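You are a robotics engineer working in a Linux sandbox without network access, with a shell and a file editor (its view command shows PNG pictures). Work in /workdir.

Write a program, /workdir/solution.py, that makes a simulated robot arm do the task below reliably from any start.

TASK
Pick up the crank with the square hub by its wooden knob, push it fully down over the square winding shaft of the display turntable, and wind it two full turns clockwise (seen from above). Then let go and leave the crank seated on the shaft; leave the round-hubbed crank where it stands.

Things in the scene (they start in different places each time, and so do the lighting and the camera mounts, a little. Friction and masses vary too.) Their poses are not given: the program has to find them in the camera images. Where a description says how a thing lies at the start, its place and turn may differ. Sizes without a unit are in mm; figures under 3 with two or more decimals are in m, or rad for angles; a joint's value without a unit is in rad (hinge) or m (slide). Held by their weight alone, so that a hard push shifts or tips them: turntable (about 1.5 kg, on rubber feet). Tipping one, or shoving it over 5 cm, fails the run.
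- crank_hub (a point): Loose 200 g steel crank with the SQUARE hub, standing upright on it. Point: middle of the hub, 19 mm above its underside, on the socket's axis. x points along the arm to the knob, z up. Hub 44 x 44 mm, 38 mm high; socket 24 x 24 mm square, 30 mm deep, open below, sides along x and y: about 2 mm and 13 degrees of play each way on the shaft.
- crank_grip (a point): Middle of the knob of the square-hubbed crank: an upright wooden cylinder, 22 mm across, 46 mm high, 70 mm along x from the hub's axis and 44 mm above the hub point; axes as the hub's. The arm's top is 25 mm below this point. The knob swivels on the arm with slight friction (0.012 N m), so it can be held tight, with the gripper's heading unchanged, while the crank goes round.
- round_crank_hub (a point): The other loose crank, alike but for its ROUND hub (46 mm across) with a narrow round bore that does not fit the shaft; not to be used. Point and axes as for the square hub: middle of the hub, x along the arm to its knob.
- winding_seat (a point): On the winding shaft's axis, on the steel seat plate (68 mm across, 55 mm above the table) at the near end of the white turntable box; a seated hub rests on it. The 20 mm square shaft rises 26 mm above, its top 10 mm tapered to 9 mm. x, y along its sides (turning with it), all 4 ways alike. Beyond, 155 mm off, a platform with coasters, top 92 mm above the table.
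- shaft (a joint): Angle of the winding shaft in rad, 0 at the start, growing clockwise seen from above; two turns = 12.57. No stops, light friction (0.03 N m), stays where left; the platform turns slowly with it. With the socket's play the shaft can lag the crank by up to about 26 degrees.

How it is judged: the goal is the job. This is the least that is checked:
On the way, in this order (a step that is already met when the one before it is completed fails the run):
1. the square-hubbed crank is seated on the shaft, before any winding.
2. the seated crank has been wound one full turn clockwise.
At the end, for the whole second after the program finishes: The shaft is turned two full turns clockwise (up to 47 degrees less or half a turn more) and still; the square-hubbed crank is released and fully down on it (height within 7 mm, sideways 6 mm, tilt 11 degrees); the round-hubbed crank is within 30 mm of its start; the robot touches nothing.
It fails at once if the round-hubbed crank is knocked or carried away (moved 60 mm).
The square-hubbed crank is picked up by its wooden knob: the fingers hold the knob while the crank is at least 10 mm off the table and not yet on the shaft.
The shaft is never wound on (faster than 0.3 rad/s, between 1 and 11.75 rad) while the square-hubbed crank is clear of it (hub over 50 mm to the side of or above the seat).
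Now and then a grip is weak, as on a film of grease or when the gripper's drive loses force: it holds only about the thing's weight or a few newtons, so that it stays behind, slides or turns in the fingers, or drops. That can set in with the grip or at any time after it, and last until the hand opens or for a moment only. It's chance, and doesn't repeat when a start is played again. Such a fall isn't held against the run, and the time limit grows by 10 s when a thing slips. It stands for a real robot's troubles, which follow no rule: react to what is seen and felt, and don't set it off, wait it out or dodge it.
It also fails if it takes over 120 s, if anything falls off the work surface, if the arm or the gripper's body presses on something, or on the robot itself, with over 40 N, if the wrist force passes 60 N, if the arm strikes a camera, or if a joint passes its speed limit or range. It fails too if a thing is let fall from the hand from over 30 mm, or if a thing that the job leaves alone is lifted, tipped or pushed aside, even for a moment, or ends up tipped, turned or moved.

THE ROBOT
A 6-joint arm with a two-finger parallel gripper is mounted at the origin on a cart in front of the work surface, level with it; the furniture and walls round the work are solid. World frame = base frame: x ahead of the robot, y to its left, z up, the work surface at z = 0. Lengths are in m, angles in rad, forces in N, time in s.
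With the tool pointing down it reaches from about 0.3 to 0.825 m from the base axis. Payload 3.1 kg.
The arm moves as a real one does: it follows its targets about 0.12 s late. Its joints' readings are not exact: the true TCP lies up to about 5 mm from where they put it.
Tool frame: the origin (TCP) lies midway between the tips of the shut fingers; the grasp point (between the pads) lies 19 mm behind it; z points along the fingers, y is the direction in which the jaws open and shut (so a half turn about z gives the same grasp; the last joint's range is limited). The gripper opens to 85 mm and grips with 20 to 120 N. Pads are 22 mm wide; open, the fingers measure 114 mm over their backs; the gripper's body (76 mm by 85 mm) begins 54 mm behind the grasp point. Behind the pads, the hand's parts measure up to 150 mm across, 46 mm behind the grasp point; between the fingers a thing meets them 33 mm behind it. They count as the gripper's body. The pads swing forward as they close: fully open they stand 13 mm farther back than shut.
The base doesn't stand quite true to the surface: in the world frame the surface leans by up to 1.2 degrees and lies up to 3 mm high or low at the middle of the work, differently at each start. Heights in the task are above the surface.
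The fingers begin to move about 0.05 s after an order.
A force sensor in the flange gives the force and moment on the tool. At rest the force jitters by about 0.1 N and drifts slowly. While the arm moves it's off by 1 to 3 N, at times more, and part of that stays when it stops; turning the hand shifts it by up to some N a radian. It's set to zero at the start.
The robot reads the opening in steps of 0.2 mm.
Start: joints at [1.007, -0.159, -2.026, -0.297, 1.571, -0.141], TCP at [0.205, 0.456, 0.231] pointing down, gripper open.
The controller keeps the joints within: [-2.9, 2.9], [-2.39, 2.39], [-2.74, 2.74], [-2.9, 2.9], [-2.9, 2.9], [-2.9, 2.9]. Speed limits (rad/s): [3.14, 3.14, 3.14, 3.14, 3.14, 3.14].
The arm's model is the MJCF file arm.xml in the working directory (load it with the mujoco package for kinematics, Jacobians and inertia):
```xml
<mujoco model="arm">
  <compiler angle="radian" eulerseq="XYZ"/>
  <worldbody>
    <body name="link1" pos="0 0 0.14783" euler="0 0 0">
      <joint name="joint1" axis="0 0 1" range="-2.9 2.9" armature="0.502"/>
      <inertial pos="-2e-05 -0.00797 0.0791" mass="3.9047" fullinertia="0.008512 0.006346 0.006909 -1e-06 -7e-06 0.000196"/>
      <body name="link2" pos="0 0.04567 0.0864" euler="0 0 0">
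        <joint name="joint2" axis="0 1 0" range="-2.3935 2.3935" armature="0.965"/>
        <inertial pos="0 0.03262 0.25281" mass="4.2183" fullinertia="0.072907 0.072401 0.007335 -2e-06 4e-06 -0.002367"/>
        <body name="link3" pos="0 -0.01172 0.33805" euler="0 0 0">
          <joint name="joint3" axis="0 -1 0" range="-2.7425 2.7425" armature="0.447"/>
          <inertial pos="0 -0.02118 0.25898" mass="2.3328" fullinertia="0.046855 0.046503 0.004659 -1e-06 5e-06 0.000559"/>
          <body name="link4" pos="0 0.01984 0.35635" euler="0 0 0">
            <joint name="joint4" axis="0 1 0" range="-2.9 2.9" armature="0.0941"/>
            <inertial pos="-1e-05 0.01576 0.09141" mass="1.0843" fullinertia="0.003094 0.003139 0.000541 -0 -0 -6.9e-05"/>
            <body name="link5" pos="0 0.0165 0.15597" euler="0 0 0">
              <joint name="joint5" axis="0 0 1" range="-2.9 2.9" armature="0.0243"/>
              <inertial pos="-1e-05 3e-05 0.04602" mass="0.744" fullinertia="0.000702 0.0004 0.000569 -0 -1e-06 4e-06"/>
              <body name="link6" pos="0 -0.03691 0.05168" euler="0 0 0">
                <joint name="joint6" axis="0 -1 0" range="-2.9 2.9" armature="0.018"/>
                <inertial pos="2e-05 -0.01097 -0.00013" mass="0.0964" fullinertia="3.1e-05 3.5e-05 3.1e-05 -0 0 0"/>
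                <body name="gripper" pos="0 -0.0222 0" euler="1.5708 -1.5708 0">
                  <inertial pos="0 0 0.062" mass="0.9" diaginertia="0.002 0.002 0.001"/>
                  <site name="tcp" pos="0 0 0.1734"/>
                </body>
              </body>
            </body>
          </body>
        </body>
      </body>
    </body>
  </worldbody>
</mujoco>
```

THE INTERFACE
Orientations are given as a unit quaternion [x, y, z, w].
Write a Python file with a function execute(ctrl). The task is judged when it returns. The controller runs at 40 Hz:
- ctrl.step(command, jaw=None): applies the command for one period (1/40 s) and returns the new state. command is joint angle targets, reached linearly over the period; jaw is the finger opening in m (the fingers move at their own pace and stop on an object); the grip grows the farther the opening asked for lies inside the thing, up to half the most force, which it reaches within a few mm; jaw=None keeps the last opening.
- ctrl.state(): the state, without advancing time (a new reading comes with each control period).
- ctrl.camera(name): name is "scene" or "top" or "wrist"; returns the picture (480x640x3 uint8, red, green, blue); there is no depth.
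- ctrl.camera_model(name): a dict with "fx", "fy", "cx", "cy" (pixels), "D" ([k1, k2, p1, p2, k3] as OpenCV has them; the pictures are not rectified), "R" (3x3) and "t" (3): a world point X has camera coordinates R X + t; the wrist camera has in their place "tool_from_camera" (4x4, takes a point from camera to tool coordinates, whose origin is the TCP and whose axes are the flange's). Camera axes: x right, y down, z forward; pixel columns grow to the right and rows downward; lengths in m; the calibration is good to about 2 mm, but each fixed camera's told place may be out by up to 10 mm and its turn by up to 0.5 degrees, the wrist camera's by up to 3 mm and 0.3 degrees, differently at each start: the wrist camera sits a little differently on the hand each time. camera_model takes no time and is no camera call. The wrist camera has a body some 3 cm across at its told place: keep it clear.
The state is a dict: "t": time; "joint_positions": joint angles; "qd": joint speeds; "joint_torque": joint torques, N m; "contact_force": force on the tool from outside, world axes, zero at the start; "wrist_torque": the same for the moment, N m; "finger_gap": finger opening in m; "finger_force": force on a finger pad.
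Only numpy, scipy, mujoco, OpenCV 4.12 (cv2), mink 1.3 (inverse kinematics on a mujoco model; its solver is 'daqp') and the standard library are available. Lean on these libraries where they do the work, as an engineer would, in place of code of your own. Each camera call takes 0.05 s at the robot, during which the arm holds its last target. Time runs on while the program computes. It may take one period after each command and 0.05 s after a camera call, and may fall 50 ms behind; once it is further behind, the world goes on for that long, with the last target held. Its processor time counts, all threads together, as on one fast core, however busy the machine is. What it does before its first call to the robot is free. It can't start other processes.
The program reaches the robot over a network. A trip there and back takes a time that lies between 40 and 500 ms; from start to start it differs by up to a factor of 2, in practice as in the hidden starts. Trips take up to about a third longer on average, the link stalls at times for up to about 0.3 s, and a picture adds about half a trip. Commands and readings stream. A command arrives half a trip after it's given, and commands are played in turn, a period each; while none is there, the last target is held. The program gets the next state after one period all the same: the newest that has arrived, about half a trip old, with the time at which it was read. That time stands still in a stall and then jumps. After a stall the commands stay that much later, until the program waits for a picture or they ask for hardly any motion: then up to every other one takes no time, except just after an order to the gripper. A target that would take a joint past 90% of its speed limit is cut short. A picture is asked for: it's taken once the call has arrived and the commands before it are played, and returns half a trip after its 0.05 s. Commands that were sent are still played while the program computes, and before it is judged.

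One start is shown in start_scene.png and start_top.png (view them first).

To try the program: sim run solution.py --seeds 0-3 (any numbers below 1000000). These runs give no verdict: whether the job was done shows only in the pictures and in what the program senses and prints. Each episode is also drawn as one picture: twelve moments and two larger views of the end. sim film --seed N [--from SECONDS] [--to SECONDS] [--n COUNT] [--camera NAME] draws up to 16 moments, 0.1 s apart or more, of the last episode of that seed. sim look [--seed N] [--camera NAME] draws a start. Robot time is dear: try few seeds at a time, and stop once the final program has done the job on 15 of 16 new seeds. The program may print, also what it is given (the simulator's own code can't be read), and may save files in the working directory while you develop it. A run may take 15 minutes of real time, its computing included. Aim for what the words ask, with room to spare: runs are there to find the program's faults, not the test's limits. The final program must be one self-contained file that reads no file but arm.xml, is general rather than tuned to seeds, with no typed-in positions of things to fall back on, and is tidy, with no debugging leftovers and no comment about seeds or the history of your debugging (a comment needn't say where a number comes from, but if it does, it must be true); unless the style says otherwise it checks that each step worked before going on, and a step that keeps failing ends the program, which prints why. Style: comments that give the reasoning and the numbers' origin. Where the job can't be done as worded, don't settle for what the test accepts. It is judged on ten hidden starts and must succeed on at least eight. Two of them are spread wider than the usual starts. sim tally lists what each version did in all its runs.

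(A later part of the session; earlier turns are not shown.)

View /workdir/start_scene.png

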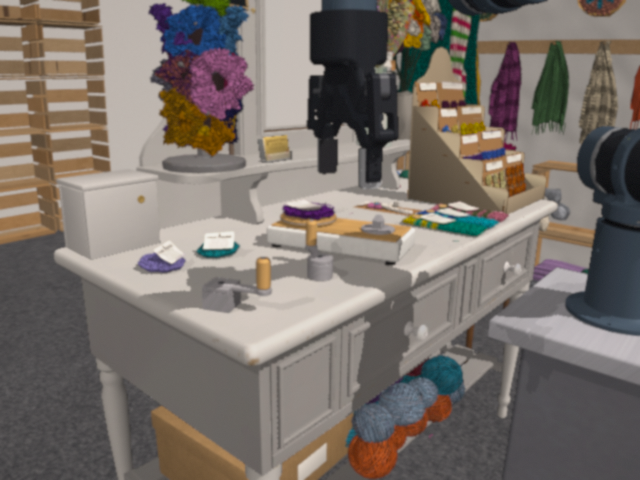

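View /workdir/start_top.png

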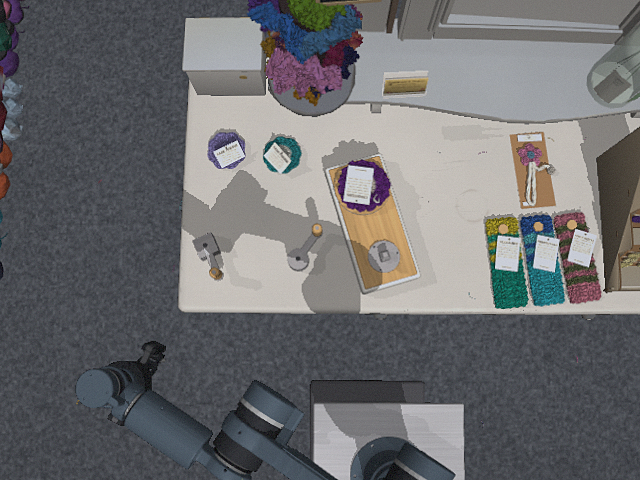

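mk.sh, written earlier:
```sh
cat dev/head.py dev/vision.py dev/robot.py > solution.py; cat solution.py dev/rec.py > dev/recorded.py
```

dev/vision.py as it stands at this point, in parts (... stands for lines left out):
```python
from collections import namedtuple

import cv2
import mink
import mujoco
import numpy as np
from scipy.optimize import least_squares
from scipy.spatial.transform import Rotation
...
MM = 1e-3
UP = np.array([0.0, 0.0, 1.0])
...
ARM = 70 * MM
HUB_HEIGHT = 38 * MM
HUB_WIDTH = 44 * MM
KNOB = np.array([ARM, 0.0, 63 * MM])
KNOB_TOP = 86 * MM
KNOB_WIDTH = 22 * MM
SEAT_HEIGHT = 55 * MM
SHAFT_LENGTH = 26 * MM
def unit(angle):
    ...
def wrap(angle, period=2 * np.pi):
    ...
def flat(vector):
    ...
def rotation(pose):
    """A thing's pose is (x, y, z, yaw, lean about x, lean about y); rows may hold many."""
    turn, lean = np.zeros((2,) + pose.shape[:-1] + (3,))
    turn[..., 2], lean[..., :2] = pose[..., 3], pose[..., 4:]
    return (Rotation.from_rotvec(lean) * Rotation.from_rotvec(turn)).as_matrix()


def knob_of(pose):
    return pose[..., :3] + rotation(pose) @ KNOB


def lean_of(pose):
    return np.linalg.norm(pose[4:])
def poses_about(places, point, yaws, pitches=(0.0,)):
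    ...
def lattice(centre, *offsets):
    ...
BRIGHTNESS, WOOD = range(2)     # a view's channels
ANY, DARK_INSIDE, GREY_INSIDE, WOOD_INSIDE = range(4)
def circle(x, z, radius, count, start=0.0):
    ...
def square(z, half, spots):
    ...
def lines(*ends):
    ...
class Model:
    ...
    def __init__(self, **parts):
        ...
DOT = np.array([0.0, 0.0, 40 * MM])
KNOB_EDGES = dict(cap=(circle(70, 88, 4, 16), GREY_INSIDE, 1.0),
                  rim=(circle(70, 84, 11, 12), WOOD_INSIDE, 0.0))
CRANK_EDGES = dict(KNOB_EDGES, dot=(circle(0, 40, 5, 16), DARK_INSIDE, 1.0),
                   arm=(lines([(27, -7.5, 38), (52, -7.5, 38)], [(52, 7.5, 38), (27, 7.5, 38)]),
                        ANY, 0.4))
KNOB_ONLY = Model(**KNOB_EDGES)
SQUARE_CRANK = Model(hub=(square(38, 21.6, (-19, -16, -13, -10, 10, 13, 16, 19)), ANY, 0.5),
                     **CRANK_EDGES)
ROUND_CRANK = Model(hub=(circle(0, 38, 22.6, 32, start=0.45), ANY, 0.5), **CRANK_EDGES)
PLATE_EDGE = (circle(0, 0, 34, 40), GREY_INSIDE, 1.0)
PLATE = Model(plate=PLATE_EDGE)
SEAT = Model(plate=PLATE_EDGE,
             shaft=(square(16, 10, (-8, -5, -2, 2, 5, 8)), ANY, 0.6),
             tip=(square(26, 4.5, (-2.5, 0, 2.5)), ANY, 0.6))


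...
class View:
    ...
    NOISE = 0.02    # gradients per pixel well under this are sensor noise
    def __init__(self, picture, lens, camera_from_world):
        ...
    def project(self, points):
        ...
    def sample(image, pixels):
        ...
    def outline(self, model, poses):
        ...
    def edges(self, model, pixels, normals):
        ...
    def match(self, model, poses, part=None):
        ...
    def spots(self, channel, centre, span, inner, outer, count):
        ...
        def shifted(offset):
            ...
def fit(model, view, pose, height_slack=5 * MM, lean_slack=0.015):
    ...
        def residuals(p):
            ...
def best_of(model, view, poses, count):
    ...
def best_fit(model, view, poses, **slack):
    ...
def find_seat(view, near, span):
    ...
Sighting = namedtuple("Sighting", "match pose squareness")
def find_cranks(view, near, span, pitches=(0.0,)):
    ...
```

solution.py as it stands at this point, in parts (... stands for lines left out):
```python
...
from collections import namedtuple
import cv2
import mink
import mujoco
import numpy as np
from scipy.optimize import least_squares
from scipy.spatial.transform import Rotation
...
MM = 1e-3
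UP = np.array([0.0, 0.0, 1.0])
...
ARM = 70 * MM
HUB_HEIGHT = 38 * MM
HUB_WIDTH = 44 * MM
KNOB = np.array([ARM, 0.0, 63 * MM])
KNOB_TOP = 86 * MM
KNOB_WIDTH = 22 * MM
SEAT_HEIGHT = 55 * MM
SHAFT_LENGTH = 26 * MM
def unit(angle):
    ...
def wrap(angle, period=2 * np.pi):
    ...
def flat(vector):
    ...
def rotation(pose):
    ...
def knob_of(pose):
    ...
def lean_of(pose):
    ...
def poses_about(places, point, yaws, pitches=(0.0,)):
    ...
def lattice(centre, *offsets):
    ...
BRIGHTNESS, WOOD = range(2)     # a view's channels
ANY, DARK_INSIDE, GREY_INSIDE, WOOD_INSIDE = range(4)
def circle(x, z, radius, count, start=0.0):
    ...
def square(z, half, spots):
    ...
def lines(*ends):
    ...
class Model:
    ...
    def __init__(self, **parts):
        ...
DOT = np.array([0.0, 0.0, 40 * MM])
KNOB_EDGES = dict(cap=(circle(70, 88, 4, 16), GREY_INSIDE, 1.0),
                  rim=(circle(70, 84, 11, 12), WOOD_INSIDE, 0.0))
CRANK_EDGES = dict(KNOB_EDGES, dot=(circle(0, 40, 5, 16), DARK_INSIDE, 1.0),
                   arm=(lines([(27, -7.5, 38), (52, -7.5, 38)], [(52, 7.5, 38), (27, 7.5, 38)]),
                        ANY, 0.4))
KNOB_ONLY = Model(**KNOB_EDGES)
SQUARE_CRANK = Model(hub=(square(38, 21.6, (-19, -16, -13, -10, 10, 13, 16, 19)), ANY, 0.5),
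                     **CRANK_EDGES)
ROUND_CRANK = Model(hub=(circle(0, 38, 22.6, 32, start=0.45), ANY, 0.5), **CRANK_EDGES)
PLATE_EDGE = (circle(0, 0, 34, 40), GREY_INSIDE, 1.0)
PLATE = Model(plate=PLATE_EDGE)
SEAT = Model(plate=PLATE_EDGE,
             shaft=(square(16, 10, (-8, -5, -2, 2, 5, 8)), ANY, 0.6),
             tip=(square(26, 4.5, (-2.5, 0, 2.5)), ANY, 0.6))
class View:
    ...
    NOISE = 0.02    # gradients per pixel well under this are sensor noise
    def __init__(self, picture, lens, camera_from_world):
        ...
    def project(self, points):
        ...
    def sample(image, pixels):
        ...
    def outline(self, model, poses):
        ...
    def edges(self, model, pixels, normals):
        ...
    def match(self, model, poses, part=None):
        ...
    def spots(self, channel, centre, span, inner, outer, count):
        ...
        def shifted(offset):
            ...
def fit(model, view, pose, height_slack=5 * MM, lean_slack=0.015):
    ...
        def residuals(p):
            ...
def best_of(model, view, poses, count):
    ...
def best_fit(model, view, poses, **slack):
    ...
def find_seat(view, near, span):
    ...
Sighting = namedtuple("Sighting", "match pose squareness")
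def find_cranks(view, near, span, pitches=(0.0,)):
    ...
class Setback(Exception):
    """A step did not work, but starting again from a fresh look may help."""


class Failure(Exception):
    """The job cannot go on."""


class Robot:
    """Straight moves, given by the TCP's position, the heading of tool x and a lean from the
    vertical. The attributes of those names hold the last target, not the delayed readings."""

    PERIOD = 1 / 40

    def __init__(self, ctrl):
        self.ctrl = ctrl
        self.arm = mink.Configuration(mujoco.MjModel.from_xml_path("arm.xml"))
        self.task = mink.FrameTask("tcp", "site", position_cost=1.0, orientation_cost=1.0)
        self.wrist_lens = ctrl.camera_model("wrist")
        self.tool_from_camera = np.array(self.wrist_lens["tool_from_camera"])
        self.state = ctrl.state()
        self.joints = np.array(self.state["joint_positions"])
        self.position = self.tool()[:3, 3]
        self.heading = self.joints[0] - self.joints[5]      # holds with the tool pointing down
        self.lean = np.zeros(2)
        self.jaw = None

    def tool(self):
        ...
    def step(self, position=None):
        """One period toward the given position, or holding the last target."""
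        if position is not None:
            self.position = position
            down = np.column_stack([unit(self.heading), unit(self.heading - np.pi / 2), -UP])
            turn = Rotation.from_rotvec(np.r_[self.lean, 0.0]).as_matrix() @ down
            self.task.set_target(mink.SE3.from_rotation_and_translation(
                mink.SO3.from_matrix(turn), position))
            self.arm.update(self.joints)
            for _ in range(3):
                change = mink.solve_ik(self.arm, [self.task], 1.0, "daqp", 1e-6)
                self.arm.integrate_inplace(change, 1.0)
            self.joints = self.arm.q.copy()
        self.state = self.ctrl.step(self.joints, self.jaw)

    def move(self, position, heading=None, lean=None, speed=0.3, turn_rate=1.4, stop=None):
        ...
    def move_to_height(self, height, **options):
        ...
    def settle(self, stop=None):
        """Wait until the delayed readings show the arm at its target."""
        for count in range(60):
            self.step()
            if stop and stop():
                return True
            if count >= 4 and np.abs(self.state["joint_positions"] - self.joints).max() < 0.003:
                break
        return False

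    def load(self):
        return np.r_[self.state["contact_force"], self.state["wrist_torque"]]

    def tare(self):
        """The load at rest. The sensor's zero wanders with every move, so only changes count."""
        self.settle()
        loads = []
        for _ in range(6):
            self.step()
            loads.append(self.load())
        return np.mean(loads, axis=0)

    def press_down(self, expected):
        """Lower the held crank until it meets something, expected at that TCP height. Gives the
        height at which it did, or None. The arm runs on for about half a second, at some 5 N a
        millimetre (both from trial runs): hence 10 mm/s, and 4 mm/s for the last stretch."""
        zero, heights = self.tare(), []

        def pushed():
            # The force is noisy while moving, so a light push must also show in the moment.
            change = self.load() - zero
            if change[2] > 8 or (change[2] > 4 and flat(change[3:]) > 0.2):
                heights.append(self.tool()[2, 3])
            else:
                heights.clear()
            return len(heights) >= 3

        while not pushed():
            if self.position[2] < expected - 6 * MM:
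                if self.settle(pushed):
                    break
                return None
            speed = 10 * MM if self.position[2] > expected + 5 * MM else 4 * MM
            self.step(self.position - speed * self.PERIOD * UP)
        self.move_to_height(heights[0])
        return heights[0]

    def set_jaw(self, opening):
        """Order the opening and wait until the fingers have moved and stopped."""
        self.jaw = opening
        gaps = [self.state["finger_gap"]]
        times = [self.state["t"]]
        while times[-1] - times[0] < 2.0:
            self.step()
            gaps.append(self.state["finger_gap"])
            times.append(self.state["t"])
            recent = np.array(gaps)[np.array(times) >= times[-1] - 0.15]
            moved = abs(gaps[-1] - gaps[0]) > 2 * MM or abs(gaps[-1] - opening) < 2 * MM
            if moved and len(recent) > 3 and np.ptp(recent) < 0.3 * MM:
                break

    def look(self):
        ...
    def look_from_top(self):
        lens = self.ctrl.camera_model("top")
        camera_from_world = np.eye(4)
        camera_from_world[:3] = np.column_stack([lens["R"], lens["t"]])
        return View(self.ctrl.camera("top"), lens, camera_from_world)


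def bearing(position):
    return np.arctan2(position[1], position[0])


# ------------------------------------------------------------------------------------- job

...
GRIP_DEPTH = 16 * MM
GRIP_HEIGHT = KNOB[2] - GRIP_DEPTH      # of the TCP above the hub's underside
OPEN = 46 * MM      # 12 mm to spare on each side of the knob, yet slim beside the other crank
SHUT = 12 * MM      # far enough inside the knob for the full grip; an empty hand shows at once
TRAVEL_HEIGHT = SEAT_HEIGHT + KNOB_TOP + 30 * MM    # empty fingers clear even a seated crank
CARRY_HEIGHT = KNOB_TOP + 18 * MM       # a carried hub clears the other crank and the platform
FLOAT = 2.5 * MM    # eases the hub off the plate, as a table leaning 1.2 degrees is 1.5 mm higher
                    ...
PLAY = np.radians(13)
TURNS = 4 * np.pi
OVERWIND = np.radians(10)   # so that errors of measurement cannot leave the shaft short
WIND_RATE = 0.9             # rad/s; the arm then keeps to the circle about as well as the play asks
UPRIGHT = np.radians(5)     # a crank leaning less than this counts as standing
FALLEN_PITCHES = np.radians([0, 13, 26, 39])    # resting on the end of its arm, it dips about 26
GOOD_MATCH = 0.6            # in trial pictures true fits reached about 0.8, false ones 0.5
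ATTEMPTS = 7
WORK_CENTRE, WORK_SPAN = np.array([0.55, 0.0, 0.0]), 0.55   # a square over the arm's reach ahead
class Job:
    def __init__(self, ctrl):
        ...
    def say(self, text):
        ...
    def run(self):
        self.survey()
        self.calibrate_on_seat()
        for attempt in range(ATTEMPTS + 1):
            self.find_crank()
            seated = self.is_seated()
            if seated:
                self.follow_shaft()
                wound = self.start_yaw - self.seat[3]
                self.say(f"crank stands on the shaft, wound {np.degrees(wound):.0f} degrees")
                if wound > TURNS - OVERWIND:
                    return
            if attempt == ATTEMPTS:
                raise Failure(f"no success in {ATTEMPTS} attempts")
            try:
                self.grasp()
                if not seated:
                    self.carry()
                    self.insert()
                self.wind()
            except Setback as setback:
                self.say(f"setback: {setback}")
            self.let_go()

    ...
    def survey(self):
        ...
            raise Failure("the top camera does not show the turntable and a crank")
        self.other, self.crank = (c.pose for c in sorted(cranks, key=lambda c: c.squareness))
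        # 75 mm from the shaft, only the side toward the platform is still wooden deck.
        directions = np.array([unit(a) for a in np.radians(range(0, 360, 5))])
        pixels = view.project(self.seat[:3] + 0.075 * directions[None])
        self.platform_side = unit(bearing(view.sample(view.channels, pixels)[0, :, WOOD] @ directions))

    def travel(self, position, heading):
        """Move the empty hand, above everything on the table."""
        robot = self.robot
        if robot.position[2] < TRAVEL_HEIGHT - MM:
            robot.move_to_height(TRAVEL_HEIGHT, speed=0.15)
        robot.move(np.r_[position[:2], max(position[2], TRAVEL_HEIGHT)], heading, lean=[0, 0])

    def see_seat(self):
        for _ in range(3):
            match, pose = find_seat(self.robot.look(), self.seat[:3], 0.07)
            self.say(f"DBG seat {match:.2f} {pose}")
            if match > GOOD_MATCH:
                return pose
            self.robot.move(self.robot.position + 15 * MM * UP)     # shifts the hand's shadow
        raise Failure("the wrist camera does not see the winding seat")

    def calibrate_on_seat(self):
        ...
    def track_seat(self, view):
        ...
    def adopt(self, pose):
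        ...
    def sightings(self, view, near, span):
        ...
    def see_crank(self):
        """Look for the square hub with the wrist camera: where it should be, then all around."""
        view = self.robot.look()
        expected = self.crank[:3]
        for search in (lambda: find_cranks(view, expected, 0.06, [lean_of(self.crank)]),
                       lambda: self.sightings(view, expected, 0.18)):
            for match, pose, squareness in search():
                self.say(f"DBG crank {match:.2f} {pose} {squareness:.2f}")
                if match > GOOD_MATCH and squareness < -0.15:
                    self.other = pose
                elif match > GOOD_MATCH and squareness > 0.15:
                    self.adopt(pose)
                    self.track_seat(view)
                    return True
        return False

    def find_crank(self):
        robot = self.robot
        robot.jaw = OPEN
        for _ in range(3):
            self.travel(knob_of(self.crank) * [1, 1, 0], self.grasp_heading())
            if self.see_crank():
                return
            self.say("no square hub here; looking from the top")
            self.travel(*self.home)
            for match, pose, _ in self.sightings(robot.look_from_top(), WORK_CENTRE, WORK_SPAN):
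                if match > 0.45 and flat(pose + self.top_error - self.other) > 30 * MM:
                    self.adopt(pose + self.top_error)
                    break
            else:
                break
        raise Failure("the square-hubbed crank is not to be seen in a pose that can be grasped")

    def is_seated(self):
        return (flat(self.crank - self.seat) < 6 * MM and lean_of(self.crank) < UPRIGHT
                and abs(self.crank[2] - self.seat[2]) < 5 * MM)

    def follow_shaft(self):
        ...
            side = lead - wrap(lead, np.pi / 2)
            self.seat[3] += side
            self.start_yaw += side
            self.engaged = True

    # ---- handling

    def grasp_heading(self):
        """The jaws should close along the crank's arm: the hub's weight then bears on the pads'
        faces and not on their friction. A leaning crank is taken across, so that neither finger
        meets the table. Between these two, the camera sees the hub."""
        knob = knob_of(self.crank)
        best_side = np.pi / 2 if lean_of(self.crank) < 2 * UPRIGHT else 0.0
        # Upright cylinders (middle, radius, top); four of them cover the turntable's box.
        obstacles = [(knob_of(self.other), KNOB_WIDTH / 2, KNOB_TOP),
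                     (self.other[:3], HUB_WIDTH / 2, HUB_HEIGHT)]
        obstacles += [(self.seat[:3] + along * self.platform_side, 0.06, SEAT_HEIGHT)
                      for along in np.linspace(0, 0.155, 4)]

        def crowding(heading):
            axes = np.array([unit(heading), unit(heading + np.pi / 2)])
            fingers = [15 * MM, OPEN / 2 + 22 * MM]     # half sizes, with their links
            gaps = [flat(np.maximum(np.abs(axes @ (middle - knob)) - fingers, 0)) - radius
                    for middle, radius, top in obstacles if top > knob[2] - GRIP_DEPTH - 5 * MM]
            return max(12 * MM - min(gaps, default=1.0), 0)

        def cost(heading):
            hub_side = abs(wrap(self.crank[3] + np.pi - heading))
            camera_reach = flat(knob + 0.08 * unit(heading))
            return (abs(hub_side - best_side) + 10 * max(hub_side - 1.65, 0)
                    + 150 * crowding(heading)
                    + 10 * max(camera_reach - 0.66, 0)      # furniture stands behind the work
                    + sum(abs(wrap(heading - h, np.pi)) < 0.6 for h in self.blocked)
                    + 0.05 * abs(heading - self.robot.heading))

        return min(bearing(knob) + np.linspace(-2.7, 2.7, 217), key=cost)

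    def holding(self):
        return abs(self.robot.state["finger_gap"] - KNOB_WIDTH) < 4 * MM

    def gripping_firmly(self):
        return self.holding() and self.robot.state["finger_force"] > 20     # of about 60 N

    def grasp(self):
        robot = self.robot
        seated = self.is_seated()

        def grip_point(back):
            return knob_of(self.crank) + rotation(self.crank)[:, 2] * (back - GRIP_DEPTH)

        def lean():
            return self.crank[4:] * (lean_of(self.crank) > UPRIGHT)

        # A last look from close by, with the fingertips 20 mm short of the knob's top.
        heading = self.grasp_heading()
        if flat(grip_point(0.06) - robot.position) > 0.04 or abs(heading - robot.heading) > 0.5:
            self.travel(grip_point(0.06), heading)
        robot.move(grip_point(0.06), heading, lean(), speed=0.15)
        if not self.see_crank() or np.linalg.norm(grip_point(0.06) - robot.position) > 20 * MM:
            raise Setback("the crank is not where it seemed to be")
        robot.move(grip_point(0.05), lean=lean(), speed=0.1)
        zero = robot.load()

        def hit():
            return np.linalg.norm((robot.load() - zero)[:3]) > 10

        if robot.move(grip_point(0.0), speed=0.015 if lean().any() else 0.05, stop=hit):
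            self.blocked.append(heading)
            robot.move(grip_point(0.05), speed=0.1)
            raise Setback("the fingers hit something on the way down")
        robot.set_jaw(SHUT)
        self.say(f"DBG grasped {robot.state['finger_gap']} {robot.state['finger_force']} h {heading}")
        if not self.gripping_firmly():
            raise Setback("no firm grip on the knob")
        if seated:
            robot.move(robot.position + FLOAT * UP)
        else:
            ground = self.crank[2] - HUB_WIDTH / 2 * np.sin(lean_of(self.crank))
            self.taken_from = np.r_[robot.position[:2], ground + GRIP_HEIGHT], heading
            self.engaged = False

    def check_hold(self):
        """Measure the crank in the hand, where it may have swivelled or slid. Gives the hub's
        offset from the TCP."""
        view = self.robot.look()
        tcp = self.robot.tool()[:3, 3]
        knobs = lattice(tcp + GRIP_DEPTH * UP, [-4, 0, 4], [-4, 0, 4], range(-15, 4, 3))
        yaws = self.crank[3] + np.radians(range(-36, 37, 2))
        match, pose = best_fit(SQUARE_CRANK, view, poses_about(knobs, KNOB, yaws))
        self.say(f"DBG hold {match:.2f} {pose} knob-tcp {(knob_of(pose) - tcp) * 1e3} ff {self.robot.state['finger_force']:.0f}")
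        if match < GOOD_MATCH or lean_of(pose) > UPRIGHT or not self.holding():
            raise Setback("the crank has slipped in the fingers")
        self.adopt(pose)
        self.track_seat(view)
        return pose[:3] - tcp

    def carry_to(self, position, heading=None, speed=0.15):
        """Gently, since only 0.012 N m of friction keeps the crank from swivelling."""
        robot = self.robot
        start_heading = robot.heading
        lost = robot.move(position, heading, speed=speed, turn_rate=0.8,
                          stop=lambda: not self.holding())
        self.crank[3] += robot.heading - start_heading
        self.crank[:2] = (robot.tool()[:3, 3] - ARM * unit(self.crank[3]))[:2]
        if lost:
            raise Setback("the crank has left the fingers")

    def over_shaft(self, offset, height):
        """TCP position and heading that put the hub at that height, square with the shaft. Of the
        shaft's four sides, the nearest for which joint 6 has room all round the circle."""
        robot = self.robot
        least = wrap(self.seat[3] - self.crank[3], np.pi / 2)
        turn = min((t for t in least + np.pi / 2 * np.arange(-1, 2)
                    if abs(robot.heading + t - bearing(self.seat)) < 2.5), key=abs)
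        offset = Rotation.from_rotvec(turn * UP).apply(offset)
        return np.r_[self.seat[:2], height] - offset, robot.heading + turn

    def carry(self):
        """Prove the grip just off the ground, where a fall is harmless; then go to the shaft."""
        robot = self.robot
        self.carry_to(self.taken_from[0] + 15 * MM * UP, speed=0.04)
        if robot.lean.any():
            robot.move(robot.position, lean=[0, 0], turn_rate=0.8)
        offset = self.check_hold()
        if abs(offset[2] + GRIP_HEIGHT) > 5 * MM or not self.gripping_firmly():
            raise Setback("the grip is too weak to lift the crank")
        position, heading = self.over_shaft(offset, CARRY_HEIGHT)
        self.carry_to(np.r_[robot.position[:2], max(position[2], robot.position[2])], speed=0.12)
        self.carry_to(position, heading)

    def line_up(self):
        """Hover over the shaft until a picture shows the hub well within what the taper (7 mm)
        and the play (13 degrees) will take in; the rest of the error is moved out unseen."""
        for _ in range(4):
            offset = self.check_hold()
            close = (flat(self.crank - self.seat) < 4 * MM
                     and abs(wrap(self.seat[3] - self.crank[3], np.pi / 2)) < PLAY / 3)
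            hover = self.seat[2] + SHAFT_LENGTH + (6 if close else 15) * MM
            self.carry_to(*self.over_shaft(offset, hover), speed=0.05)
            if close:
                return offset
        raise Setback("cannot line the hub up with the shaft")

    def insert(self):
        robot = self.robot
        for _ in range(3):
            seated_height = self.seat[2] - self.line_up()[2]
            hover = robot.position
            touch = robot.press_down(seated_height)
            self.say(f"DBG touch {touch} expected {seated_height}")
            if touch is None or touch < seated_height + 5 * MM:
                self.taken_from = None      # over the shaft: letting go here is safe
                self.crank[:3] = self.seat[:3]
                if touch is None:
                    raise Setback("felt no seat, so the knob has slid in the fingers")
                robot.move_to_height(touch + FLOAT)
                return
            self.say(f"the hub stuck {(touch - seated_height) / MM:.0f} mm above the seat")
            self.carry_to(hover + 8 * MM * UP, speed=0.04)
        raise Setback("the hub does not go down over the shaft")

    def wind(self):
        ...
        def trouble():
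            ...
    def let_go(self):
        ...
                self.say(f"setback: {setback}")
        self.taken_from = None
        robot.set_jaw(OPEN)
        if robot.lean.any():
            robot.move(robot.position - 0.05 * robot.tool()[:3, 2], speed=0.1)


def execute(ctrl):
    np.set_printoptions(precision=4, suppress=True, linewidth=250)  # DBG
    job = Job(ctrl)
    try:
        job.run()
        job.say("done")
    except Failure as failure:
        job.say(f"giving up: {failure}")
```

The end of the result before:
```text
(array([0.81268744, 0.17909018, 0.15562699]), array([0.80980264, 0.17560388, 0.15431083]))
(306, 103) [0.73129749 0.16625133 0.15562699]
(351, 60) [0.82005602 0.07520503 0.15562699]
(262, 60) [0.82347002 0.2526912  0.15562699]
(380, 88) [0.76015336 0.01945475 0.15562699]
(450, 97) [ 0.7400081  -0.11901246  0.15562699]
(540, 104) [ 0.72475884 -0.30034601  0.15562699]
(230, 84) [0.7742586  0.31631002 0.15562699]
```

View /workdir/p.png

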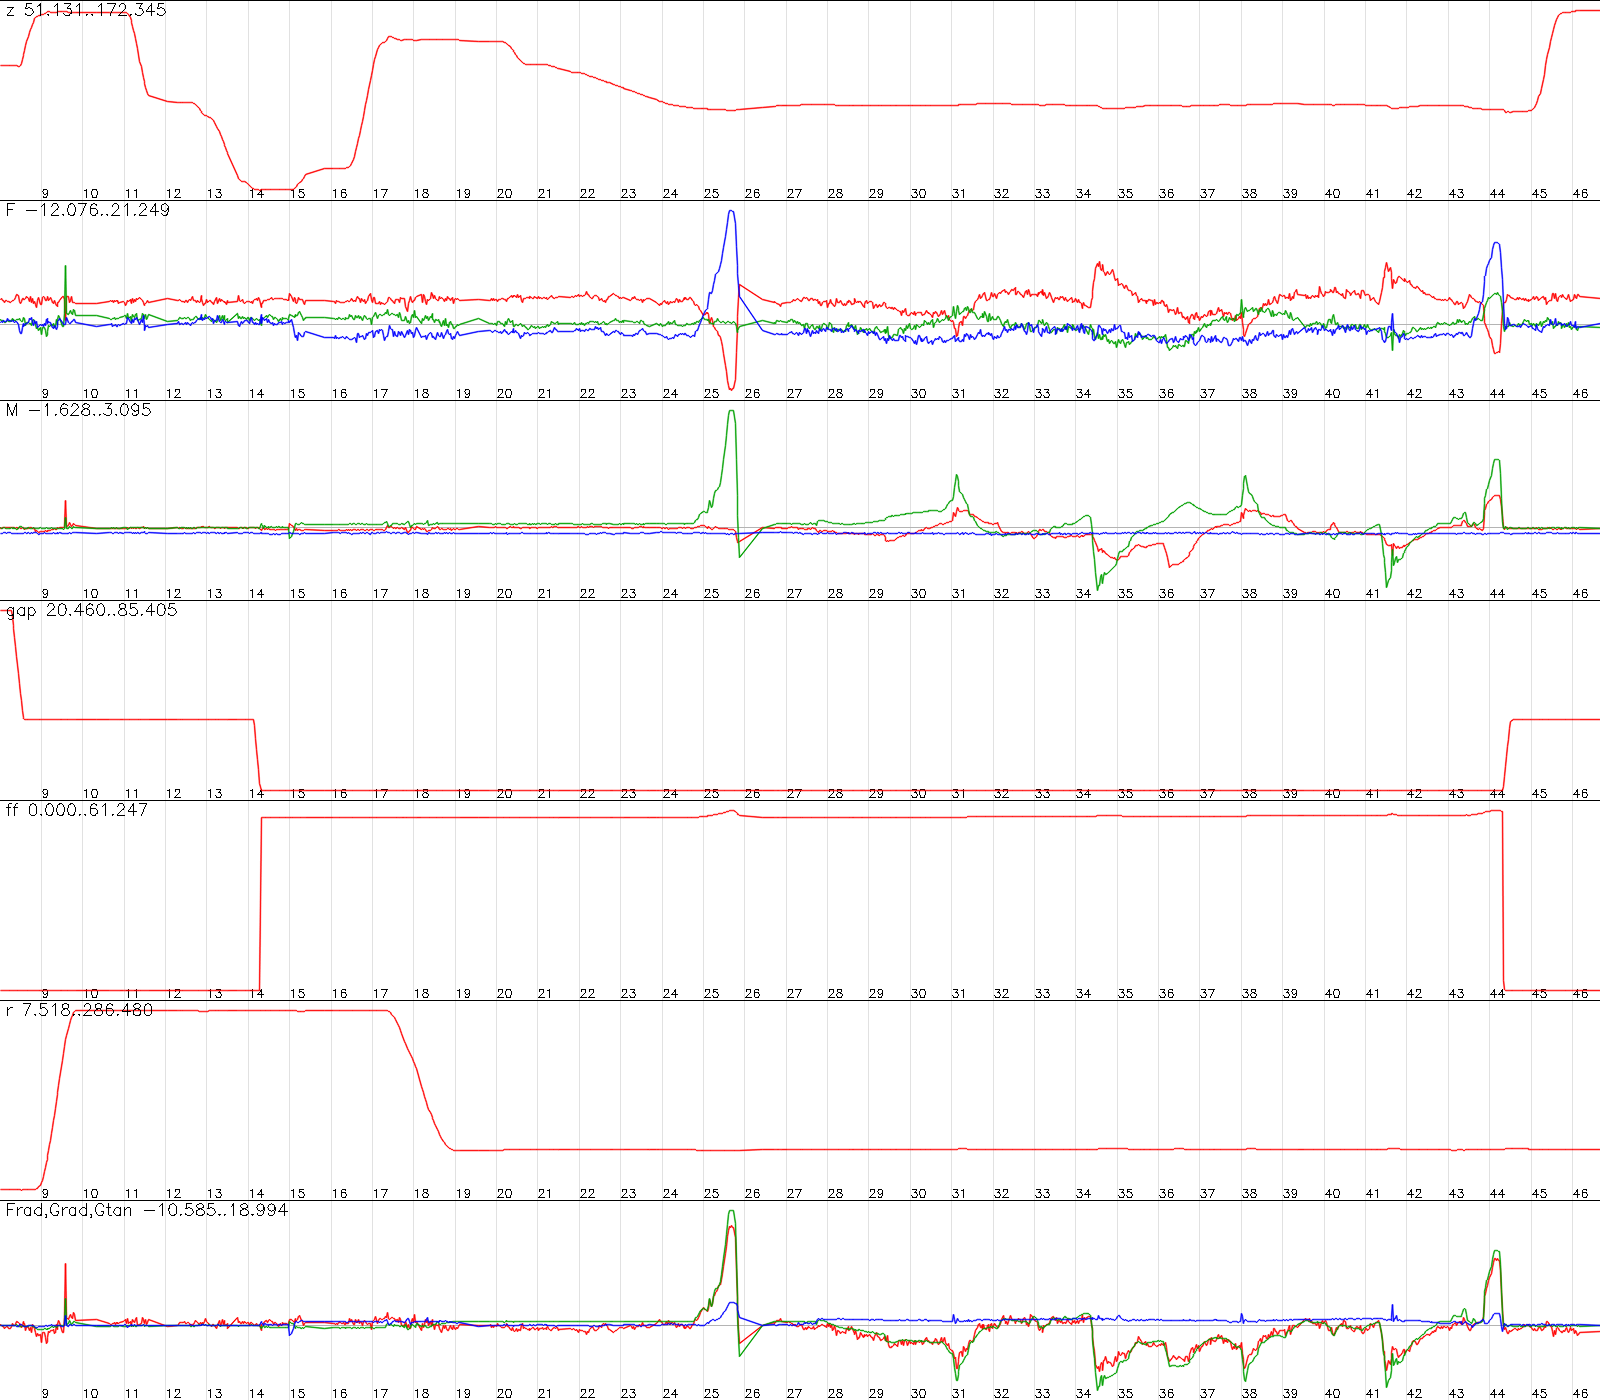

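```bash
cd /workdir; python - <<'E'
s=open('dev/vision.py').read()
s=s.replace("PLATE_EDGE = (circle(0, 0, 34, 40), GREY_INSIDE, 1.0)","# The plate's rim shows 0.3 mm inside its true radius; with 34 the seat came out 2 mm lower than\n# the hand then felt it.\nPLATE_EDGE = (circle(0, 0, 33.7, 40), GREY_INSIDE, 1.0)")
s=s.replace('''def knob_of(pose):''','''def leaning(lean):
    return Rotation.from_rotvec(np.r_[lean, 0.0])


def knob_of(pose):''')
open('dev/vision.py','w').write(s)

s=open('dev/robot.py').read()
def rep(a,b):
    global s
    assert s.count(a)==1,a
    s=s.replace(a,b)
def between(a,b,new):
    global s
    i=s.index(a);j=s.index(b,i);s=s[:i]+new+s[j:]
rep('''            down = np.column_stack([unit(self.heading), unit(self.heading - np.pi / 2), -UP])
            turn = Rotation.from_rotvec(np.r_[self.lean, 0.0]).as_matrix() @ down
            self.task.set_target(mink.SE3.from_rotation_and_translation(
                mink.SO3.from_matrix(turn), position))
''','''            turn = mink.SO3.from_matrix(tool_axes(self.heading, self.lean))
            self.task.set_target(mink.SE3.from_rotation_and_translation(turn, position))
''')
between('def bearing(','# ----','')
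rep('class Robot:','''# The shelf behind the work and the stand on it come forward to x = 0.73 (triangulated from the
# two fixed cameras). This keeps the hand 20 mm short of that furniture.
BACK_LIMIT = 0.71
# The hand's outermost points in the tool frame: finger knuckles (half open), body, camera.
HAND = np.array([[20, 65, -65], [20, -65, -65], [-20, 65, -65], [-20, -65, -65],
                 [43, 0, -73], [-43, 0, -73], [-32, 32, -73], [-32, -32, -73],
                 [-43, 0, -175], [95, -25, -143], [95, 5, -143]]) * MM


def tool_axes(heading, lean):
    down = np.column_stack([unit(heading), unit(heading - np.pi / 2), -UP])
    return leaning(lean).as_matrix() @ down


def overreach(position, heading, lean):
    """How far the hand would pass the limit at the back."""
    return max(position[0] + (HAND @ tool_axes(heading, lean)[0]).max() - BACK_LIMIT, 0)


class Robot:''')
rep('''        self.state = self.ctrl.step(self.joints, self.jaw)
''','''        self.state = self.ctrl.step(self.joints, self.jaw)
        self.loads.append(np.r_[self.state["contact_force"], self.state["wrist_torque"]])
''')
rep("        self.jaw = None\n","        self.jaw = None\n        self.loads = deque(maxlen=7)\n")
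between('    def load(self)','    def set_jaw','''    def load(self):
        """Force and moment; the median of three readings, as single ones can spike."""
        return np.median(list(self.loads)[-3:], axis=0)

    def tare(self):
        """The load at rest. The sensor's zero wanders with every move, so only changes count."""
        self.settle()
        return np.median(self.loads, axis=0)

    def press_down(self, expected):
        """Lower the held crank until it meets something, expected at that TCP height. Gives the
        height at which it did, or None. In trials the arm ran on for about 0.6 s, at up to 8 N a
        millimetre: 6 mm/s thus costs some 30 N in a surprise, 2.5 mm/s some 15 N at the goal."""
        zero = self.tare()

        def pushed():
            # The force is noisy while moving, so a light push must also show in the moment.
            change = self.load() - zero
            return change[2] > 7 or (change[2] > 4 and flat(change[3:]) > 0.2)

        while not pushed():
            if self.position[2] < expected - 5 * MM:
                if self.settle(pushed):
                    break
                return None
            speed = 6 * MM if self.position[2] > expected + 2.5 * MM else 2.5 * MM
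            self.step(self.position - speed * self.PERIOD * UP)
        touch = self.tool()[2, 3]
        self.move_to_height(touch)
        return touch

''')
rep("if count >= 4 and","if count >= 6 and")
between('    def travel(','    def see_seat','''    def travel(self, position, heading, lean=(0.0, 0.0)):
        """Move the empty hand, above everything on the table. It turns only where the camera,
        0.1 m from its axis, cannot swing into the furniture."""
        robot = self.robot

        def turning_place(p):
            return np.array([min(p[0], BACK_LIMIT - 0.1), p[1], max(p[2], TRAVEL_HEIGHT)])

        if robot.position[2] < TRAVEL_HEIGHT - MM:
            robot.move_to_height(TRAVEL_HEIGHT, speed=0.15)
        if robot.position[0] > BACK_LIMIT - 0.1:
            robot.move(turning_place(robot.position))
        robot.move(turning_place(position), heading, lean)
        if position[0] > robot.position[0]:
            robot.move(np.r_[position[:2], robot.position[2]])

''')
rep("squareness < -0.15","squareness < -0.1");rep("squareness > 0.15","squareness > 0.1")
rep('''            self.travel(knob_of(self.crank) * [1, 1, 0], self.grasp_heading())
''','''            heading, lean = self.plan_grasp()
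            self.travel(self.grip_point(lean, 0.125) * [1, 1, 0], heading, lean)
''')
between('    def grasp_heading','    def holding','''    def grip_point(self, lean, back=0.0):
        """Where the TCP goes to take the knob, or that far back along the tool's axis."""
        return knob_of(self.crank) + leaning(lean).apply(UP) * (back - GRIP_DEPTH)

    def crank_lean(self):
        return self.crank[4:] * (lean_of(self.crank) > UPRIGHT)

    def crowding(self, heading):
        """By how much the open fingers lack 12 mm of room beside the things round the knob."""
        knob = knob_of(self.crank)
        # Upright cylinders (middle, radius, top); four of them cover the turntable's box.
        obstacles = [(knob_of(self.other), KNOB_WIDTH / 2, KNOB_TOP),
                     (self.other[:3], HUB_WIDTH / 2, HUB_HEIGHT)]
        obstacles += [(self.seat[:3] + along * self.platform_side, 0.06, SEAT_HEIGHT)
                      for along in np.linspace(0, 0.155, 4)]
        axes = np.array([unit(heading), unit(heading + np.pi / 2)])
        fingers = [15 * MM, OPEN / 2 + 22 * MM]     # half sizes, with their links
        gaps = [flat(np.maximum(np.abs(axes @ (middle - knob)) - fingers, 0)) - radius
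                for middle, radius, top in obstacles if top > knob[2] - GRIP_DEPTH - 5 * MM]
        return max(12 * MM - min(gaps, default=1.0), 0)

    def plan_grasp(self):
        """The hand's heading and lean. The jaws should close along the crank's arm: the hub's
        weight then bears on the pads' faces and not on their friction. A leaning crank is taken
        across, so that neither finger meets the table. Between these two, the camera sees the
        hub. The hand may also pitch about the jaws' axis, which the round knob does not mind:
        to keep off the shelf, or to stay near the vertical on a leaning crank."""
        knob, crank_lean = knob_of(self.crank), self.crank_lean()
        best_side = np.pi / 2 if lean_of(self.crank) < 2 * UPRIGHT else 0.0

        def cost(plan):
            heading, lean = plan
            hub_side = abs(wrap(self.crank[3] + np.pi - heading))
            return (abs(hub_side - best_side) + 10 * max(hub_side - 1.65, 0)
                    + 3 * np.linalg.norm(lean)
                    + 150 * self.crowding(heading)
                    + 200 * overreach(self.grip_point(lean), heading, lean)
                    + sum(abs(wrap(heading - h, np.pi)) < 0.6 for h in self.blocked)
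                    + 0.05 * abs(heading - self.robot.heading))

        # Joint 6 (+-2.9) takes up the heading minus joint 1, which is the bearing within 0.15.
        return min(((heading, crank_lean + pitch * unit(heading + np.pi / 2)[:2])
                    for heading in bearing(knob) + np.linspace(-2.7, 2.7, 109)
                    for pitch in (0.0, np.radians(20))), key=cost)

''')
between('    def grasp(self)','    def check_hold','''    def grasp(self):
        robot = self.robot
        seated = self.is_seated()
        heading, lean = self.plan_grasp()
        # A last look from close by, with the fingertips 20 mm short of the knob's top.
        near = self.grip_point(lean, 0.06)
        above = self.grip_point(lean, 0.125)
        if flat(above - robot.position) > 0.04 or abs(heading - robot.heading) > 0.5:
            self.travel(above, heading, lean)
        robot.move(near, heading, lean, speed=0.15)
        if not self.see_crank() or np.linalg.norm(self.grip_point(lean, 0.06) - near) > 20 * MM:
            raise Setback("the crank is not where it seemed to be")
        robot.move(self.grip_point(lean, 0.045), speed=0.1)
        zero = robot.load()
        # Where the fingers might hit something, go slowly enough to stop despite the delay.
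        if robot.move(self.grip_point(lean), speed=5 * MM if self.crowding(heading) > 8 * MM else 0.05,
                      stop=lambda: np.linalg.norm((robot.load() - zero)[:3]) > 8):
            self.blocked.append(heading)
            robot.move(near, speed=0.1)
            raise Setback("the fingers hit something on the way down")
        robot.settle()
        robot.set_jaw(SHUT)
        self.say(f"DBG grasped {robot.state['finger_gap']} {robot.state['finger_force']} h {heading} lean {lean} crowd {self.crowding(heading)}")
        if not self.gripping_firmly():
            raise Setback("no firm grip on the knob")
        if seated:
            robot.move(robot.position + FLOAT * UP)
        else:
            ground = self.crank[2] - HUB_WIDTH / 2 * np.sin(np.linalg.norm(self.crank_lean()))
            self.taken_from = np.r_[robot.position[:2], ground + GRIP_HEIGHT], heading
            self.engaged = False

''')
rep("knobs = lattice(tcp + GRIP_DEPTH * UP, [-4, 0, 4], [-4, 0, 4], range(-15, 4, 3))","middle = tcp + leaning(self.robot.lean).apply(UP) * GRIP_DEPTH\n        knobs = lattice(middle, [-4, 0, 4], [-4, 0, 4], range(-15, 4, 3))")
between('    def carry_to','    def line_up','''    def carry_to(self, position, heading=None, speed=0.15):
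        """Gently, since only 0.012 N m of friction keeps the crank from swivelling."""
        robot = self.robot
        start_heading = robot.heading
        lean = None if heading is None else turned(robot.lean, heading - start_heading)
        lost = robot.move(position, heading, lean, speed=speed, turn_rate=0.8,
                          stop=lambda: not self.holding())
        self.crank[3] += robot.heading - start_heading
        self.crank[:2] = (robot.tool()[:3, 3] - ARM * unit(self.crank[3]))[:2]
        if lost:
            self.crank[2] = 0.0
            raise Setback("the crank has left the fingers")

    def over_shaft(self, offset, height):
        """TCP position and heading that put the hub at that height, square with the shaft. Of the
        shaft's four sides, the nearest that leaves joint 6 and the hand room all round."""
        robot = self.robot
        least = wrap(self.seat[3] - self.crank[3], np.pi / 2)
        farthest = self.seat[:3] + ARM * unit(0)

        def cost(turn):
            heading = robot.heading + turn
            return (abs(turn) + 100 * max(abs(heading - bearing(self.seat)) - 2.5, 0)
                    + 200 * overreach(farthest, heading, turned(robot.lean, turn)))

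        turn = min(least + np.pi / 2 * np.arange(-1, 2), key=cost)
        return np.r_[self.seat[:2] - turned(offset[:2], turn), height - offset[2]], robot.heading + turn

    def carry(self):
        """Prove the grip just off the ground, where a fall is harmless; then go to the shaft."""
        robot = self.robot
        righted = robot.lean - self.crank_lean()
        self.carry_to(self.taken_from[0] + 15 * MM * UP, speed=0.04)
        if self.crank_lean().any():
            robot.move(robot.position, lean=righted, turn_rate=0.8)
        offset = self.check_hold()
        if abs(offset[2] + GRIP_HEIGHT) > 6 * MM or not self.gripping_firmly():
            raise Setback("the grip is too weak to lift the crank")
        position, heading = self.over_shaft(offset, CARRY_HEIGHT)
        self.carry_to(np.r_[robot.position[:2], max(position[2], robot.position[2])], speed=0.12)
        self.carry_to(position, heading)

''')
rep('''            seated = self.is_seated()
            if seated:
                self.follow_shaft()
''','''            seated = self.is_seated()
            if seated or (self.engaged and flat(self.crank - self.seat) < 6 * MM):
                self.follow_shaft()
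            if seated:
''')
rep("touch < seated_height + 5 * MM","touch < seated_height + 4 * MM")
rep("abs(self.crank[2] - self.seat[2]) < 5 * MM","abs(self.crank[2] - self.seat[2]) < 4.5 * MM")
rep("def execute","def execute")
open('dev/robot.py','w').write(s)
s=open('dev/vision.py').read()
rep("import namedtuple","import deque, namedtuple")
rep("def wrap(",'''def bearing(vector):
    return np.arctan2(vector[1], vector[0])


def turned(xy, angle):
    return (xy[0] * unit(angle) + xy[1] * unit(angle + np.pi / 2))[:2]


def wrap(''')
open('dev/vision.py','w').write(s)
E
cat > dev/fault.py <<'E'

# development only: faults by overriding the jaw order; chosen by the start's top-camera signature
_step=Rec.step
def _mk(kind):
    st=dict(n=0,on=False,done=False)
    def step(s,q,jaw=None):
        J=JOB[0]; r=J.robot
        if st['on'] and jaw==OPEN: st['on']=False; st['done']=True
        if not st['done'] and not st['on'] and jaw==SHUT:
            far=J.taken_from is not None and flat(r.position-J.taken_from[0])
            if ((kind=='lift' and J.taken_from is not None) or (kind=='drop' and far>0.03) or (kind=='weak' and far>0.01)
                or (kind=='shaft' and far>.03 and flat(J.crank-J.seat)<.006 and r.position[2]<.145) or (kind=='wind' and J.engaged and J.start_yaw-J.crank[3]>4)):
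                st['on']=True; print('FAULT',kind,r.state['t'])
        if st['on']:
            st['n']+=1
            if kind in('drop','shaft','wind'): jaw=0.026 if st['n']<24 else jaw
            else: jaw=0.0222 if st['n']<16 else jaw
        return _step(s,q,jaw)
    return step
JOB=[]
_init=Job.__init__
def init(s,c): JOB.append(s); _init(s,c)
Job.__init__=init
Rec.step=_mk(KIND)
E
cat >> dev/mk.sh <<'E'
for k in lift drop weak shaft wind; do (cat dev/recorded.py; echo "KIND='$k'"; cat dev/fault.py) > dev/f_$k.py; done
E
sh dev/mk.sh; sim run dev/recorded.py --seeds 11 | grep -v "DBG \(top\|seat\)"; sim run dev/f_drop.py --seeds 14 | grep -v "DBG \(top\|seat\)"
```

```text
seed 11: ran (62.98 s, 3.98 s of it while the program computed)
  peaks (forces smoothed over 0.04 s; joint_speed as a share of its limit): {'wrist_N': 8.79, 'joint_speed': 0.7}
  printed:
      6.6 s  DBG camera error [0.0002 0.0009 0.    ] top error [ 0.0158 -0.0015] side [ 0.9697 -0.2444  0.    ]
     11.4 s  DBG crank 0.91 [ 0.617   0.1277 -0.0002  0.1754 -0.0007 -0.0034] 0.43
     13.0 s  DBG crank 0.79 [ 0.6159  0.1285  0.0002  0.1744 -0.0014 -0.0009] 0.36
     15.4 s  DBG grasped 0.02046 58.51367334835231 h 2.80129862858773 lean [-0.1165 -0.329 ] crowd 0
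     16.7 s  DBG hold 0.79 [ 0.6159  0.1284  0.0142  0.1793 -0.0032 -0.0048] knob-tcp [-5.9083  2.0267 14.9147] ff 59
     20.1 s  DBG hold 0.84 [ 0.4354 -0.0051  0.1033 -0.2607 -0.0064 -0.0027] knob-tcp [-4.21    4.2597 14.1097] ff 59
     20.1 s  DBG plate 0.57 [ 1.0011  0.527  -0.    ]
     29.0 s  DBG touch 0.10300036723944472 expected 0.10488273245107438
     29.9 s  DBG hold 0.89 [ 0.4356 -0.0023  0.0555 -0.2855 -0.005  -0.0031] knob-tcp [-4.2301  4.6056 15.0458] ff 59
     29.9 s  DBG plate 0.53 [-0.5852  0.3105 -0.0001]
     29.9 s  crank seated; winding
     29.9 s  DBG centre [ 0.4401 -0.0075  0.1055] misfit 0.00021568989022575924
     36.2 s  setback: the crank binds
     40.5 s  DBG crank 0.90 [ 0.4541  0.001   0.0567  1.5219 -0.0022 -0.0083] 0.54
     40.5 s  DBG plate 0.62 [16.9483  5.2483  0.0006]
     40.5 s  crank stands on the shaft, wound 244 degrees
     42.3 s  DBG crank 0.91 [ 0.4544  0.0024  0.0566  1.5217 -0.002  -0.0059] 0.57
     42.3 s  DBG plate 0.49 [ 0.5434  1.8875 -0.    ]
     44.9 s  DBG grasped 0.02046 58.72854476558132 h -0.04569266012228071 lean [0. 0.] crowd 0
     45.9 s  DBG hold 0.82 [ 0.4536  0.0026  0.0564 -4.7468 -0.0005 -0.0021] knob-tcp [ 0.0014  0.407  15.36  ] ff 59
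     45.9 s  DBG plate 0.50 [-0.8031 -0.0618 -0.    ]
     45.9 s  crank seated; winding
     45.9 s  DBG centre [0.4525 0.0038 0.106 ] misfit -0.0011251042334607247
     61.2 s  DBG crank 0.93 [ 0.4528  0.0025  0.0524  5.6045 -0.0092 -0.012 ] 0.54
     61.2 s  DBG plate 0.50 [ 2.2136 -1.4409 -0.    ]
     61.2 s  crank stands on the shaft, wound 730 degrees
     61.2 s  done
    data/r_7579687.pkl
seed 11 drawn, picture: /workdir/pics/film_9_11.png
1 run
seed 14: ran (48.1 s, 16.02 s of it while the program computed)
  peaks (forces smoothed over 0.04 s; joint_speed as a share of its limit): {'wrist_N': 4.08, 'joint_speed': 0.89}
  printed:
      8.1 s  DBG camera error [ 0.0008 -0.0002 -0.    ] top error [ 0.0036 -0.0124] side [0.9703 0.2418 0.    ]
     10.6 s  DBG crank 0.85 [ 0.4576  0.2838 -0.0019  0.0477 -0.0014 -0.0079] 0.49
     12.3 s  DBG crank 0.86 [ 0.4555  0.2858 -0.0012  0.0532 -0.0001 -0.0106] 0.53
     14.9 s  DBG grasped 0.020615 58.58712770277634 h -1.5010574394277831 lean [0. 0.] crowd 0
     16.4 s  DBG hold 0.83 [ 0.4554  0.2851  0.0152  0.0408  0.0029 -0.0159] knob-tcp [-0.2686 -1.6546 18.6869] ff 59
    FAULT drop 17.8083
     18.3 s  setback: the crank has left the fingers
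     21.0 s  DBG crank 0.21 [ 0.4626  0.311  -0.0003  2.0516 -0.0129 -0.0089] 0.04
     21.0 s  DBG crank 0.18 [ 0.5144  0.273  -0.0022  5.1243  0.0111  0.0028] -0.15
     21.0 s  DBG crank 0.17 [ 0.5087  0.2464 -0.0024  5.3984  0.0087  0.0048] 0.11
     21.0 s  DBG crank 0.80 [ 0.4518  0.4148 -0.0033  6.1643 -0.0001 -0.0098] -0.76
     21.0 s  DBG crank 0.47 [ 0.4607  0.3924  0.0224  6.1902 -0.0048 -0.0007] -0.57
     21.0 s  DBG crank 0.47 [ 0.4557  0.3569  0.0609  0.3034 -0.1949  0.4048] 0.29
     21.0 s  DBG crank 0.37 [ 0.5326  0.3214  0.0651  1.6787 -0.6555 -0.093 ] -0.02
     21.0 s  DBG crank 0.36 [ 0.488   0.3589  0.0581  2.7544 -0.1694 -0.4157] 0.05
     21.0 s  DBG crank 0.35 [ 0.4439  0.3716  0.0351  0.7827 -0.4328  0.481 ] 0.12
     21.0 s  DBG crank 0.34 [ 0.5381  0.3918  0.0034  2.2273 -0.3569 -0.2878] -0.29
     21.0 s  DBG crank 0.33 [ 0.482   0.3462  0.078   6.2235 -0.0038 -0.0053] 0.24
     21.0 s  DBG crank 0.32 [ 0.5221  0.3501  0.0324  1.5186 -0.4488  0.0779] -0.37
     21.0 s  DBG crank 0.31 [ 0.514   0.3638  0.0089  1.244  -0.6552  0.151 ] 0.03
     21.0 s  DBG crank 0.31 [ 0.5507  0.3339  0.0843  2.6495 -0.1393 -0.4331] 0.15
     21.0 s  DBG crank 0.21 [ 0.575   0.4038  0.0845  0.0801 -0.0216  0.4781] 0.15
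     21.0 s  no square hub here; looking from the top
     31.3 s  DBG crank 0.24 [ 0.4637  0.3842  0.0689  2.2314 -0.4787 -0.2325] -0.14
     31.3 s  DBG crank 0.23 [ 0.4399  0.3882  0.0688  0.842  -0.3961  0.3923] -0.17
     31.3 s  DBG crank 0.19 [ 0.4552  0.4408  0.069   1.3138 -0.5259  0.1124] 0.09
     31.3 s  DBG crank 0.92 [ 0.4501  0.4176 -0.0027  6.1594  0.0033 -0.004 ] -0.67
     31.3 s  DBG crank 0.57 [0.4316 0.4248 0.0068 6.173  0.2183 0.4973] -0.42
     31.3 s  DBG crank 0.51 [0.4269 0.4107 0.0361 0.0557 0.0035 0.699 ] -0.26
     31.3 s  DBG crank 0.44 [ 0.5661  0.321   0.0371  2.0838 -0.3476 -0.189 ] -0.12
     31.3 s  DBG crank 0.43 [ 0.5768  0.4467 -0.0001  3.7302 -0.0019  0.0015] -0.05
     31.3 s  DBG crank 0.31 [ 0.5186  0.5809  0.057   5.3896 -0.0042 -0.0002] 0.40
     31.3 s  DBG crank 0.30 [ 0.5522  0.562   0.0513  6.006  -0.0014  0.0002] 0.07
     31.3 s  DBG crank 0.29 [ 0.5286  0.5818  0.0309  2.9351 -0.0954 -0.4681] -0.13
     31.3 s  DBG crank 0.29 [ 0.4718  0.5465  0.0897  6.1213 -0.014   0.6489] 0.20
     31.3 s  DBG crank 0.25 [0.5036 0.4048 0.0864 5.7688 0.2372 0.3927] -0.33
     31.3 s  DBG crank 0.25 [ 0.5311  0.5348  0.0831  6.1616 -0.0034  0.251 ] -0.07
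     31.3 s  DBG crank 0.24 [ 0.4815  0.5536  0.0632  0.3123 -0.1566  0.6836] 0.25
     31.3 s  no square hub here; looking from the top
     40.0 s  DBG crank 0.39 [0.4071 0.4227 0.0179 6.187  0.0474 0.8084] 0.14
     40.0 s  DBG crank 0.30 [ 0.4811  0.4153  0.0179  3.0127 -0.0379 -0.7044] -0.04
     40.0 s  DBG crank 0.28 [ 0.4322  0.4037  0.0164  0.7821 -0.3741  0.5833] -0.28
     40.0 s  DBG crank 0.59 [ 0.4412  0.4173 -0.0013  6.1815 -0.0199  0.2535] -0.59
     40.0 s  DBG crank 0.45 [ 0.5818  0.3555  0.0024  2.4225 -0.1003 -0.1216] -0.14
     40.0 s  DBG crank 0.40 [ 0.4683  0.4229  0.0028  3.2965  0.1258 -0.4181] -0.47
     40.0 s  DBG crank 0.38 [ 0.574   0.3614  0.0241  2.4276 -0.0014 -0.0012] -0.12
     40.0 s  DBG crank 0.33 [ 0.5777  0.4909  0.0575  4.0924  0.3728 -0.231 ] 0.10
     40.0 s  DBG crank 0.30 [ 0.4834  0.42    0.0345  3.3504  0.1253 -0.6416] -0.11
     40.0 s  DBG crank 0.30 [ 0.5599  0.5461  0.0312  0.7843 -0.3564  0.3188] 0.22
     40.0 s  DBG crank 0.29 [ 0.5828  0.3793  0.0541  5.3126 -0.0017  0.0002] -0.15
     40.0 s  DBG crank 0.28 [ 0.5569  0.4449  0.09    0.5524 -0.36    0.5868] 0.00
     40.0 s  DBG crank 0.26 [ 0.5608  0.3616  0.0887  0.7107 -0.525   0.4227] -0.13
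     40.0 s  DBG crank 0.25 [0.4949 0.3266 0.0645 5.1729 0.5931 0.3333] 0.03
     40.0 s  DBG crank 0.21 [0.5705 0.3881 0.0817 5.0485 0.1969 0.1356] 0.02
     40.0 s  no square hub here; looking from the top
     43.5 s  giving up: the square-hubbed crank is not to be seen in a pose that can be grasped
    data/r_8683687.pkl
seed 14 drawn, picture: /workdir/pics/film_10_14.png
1 run
```

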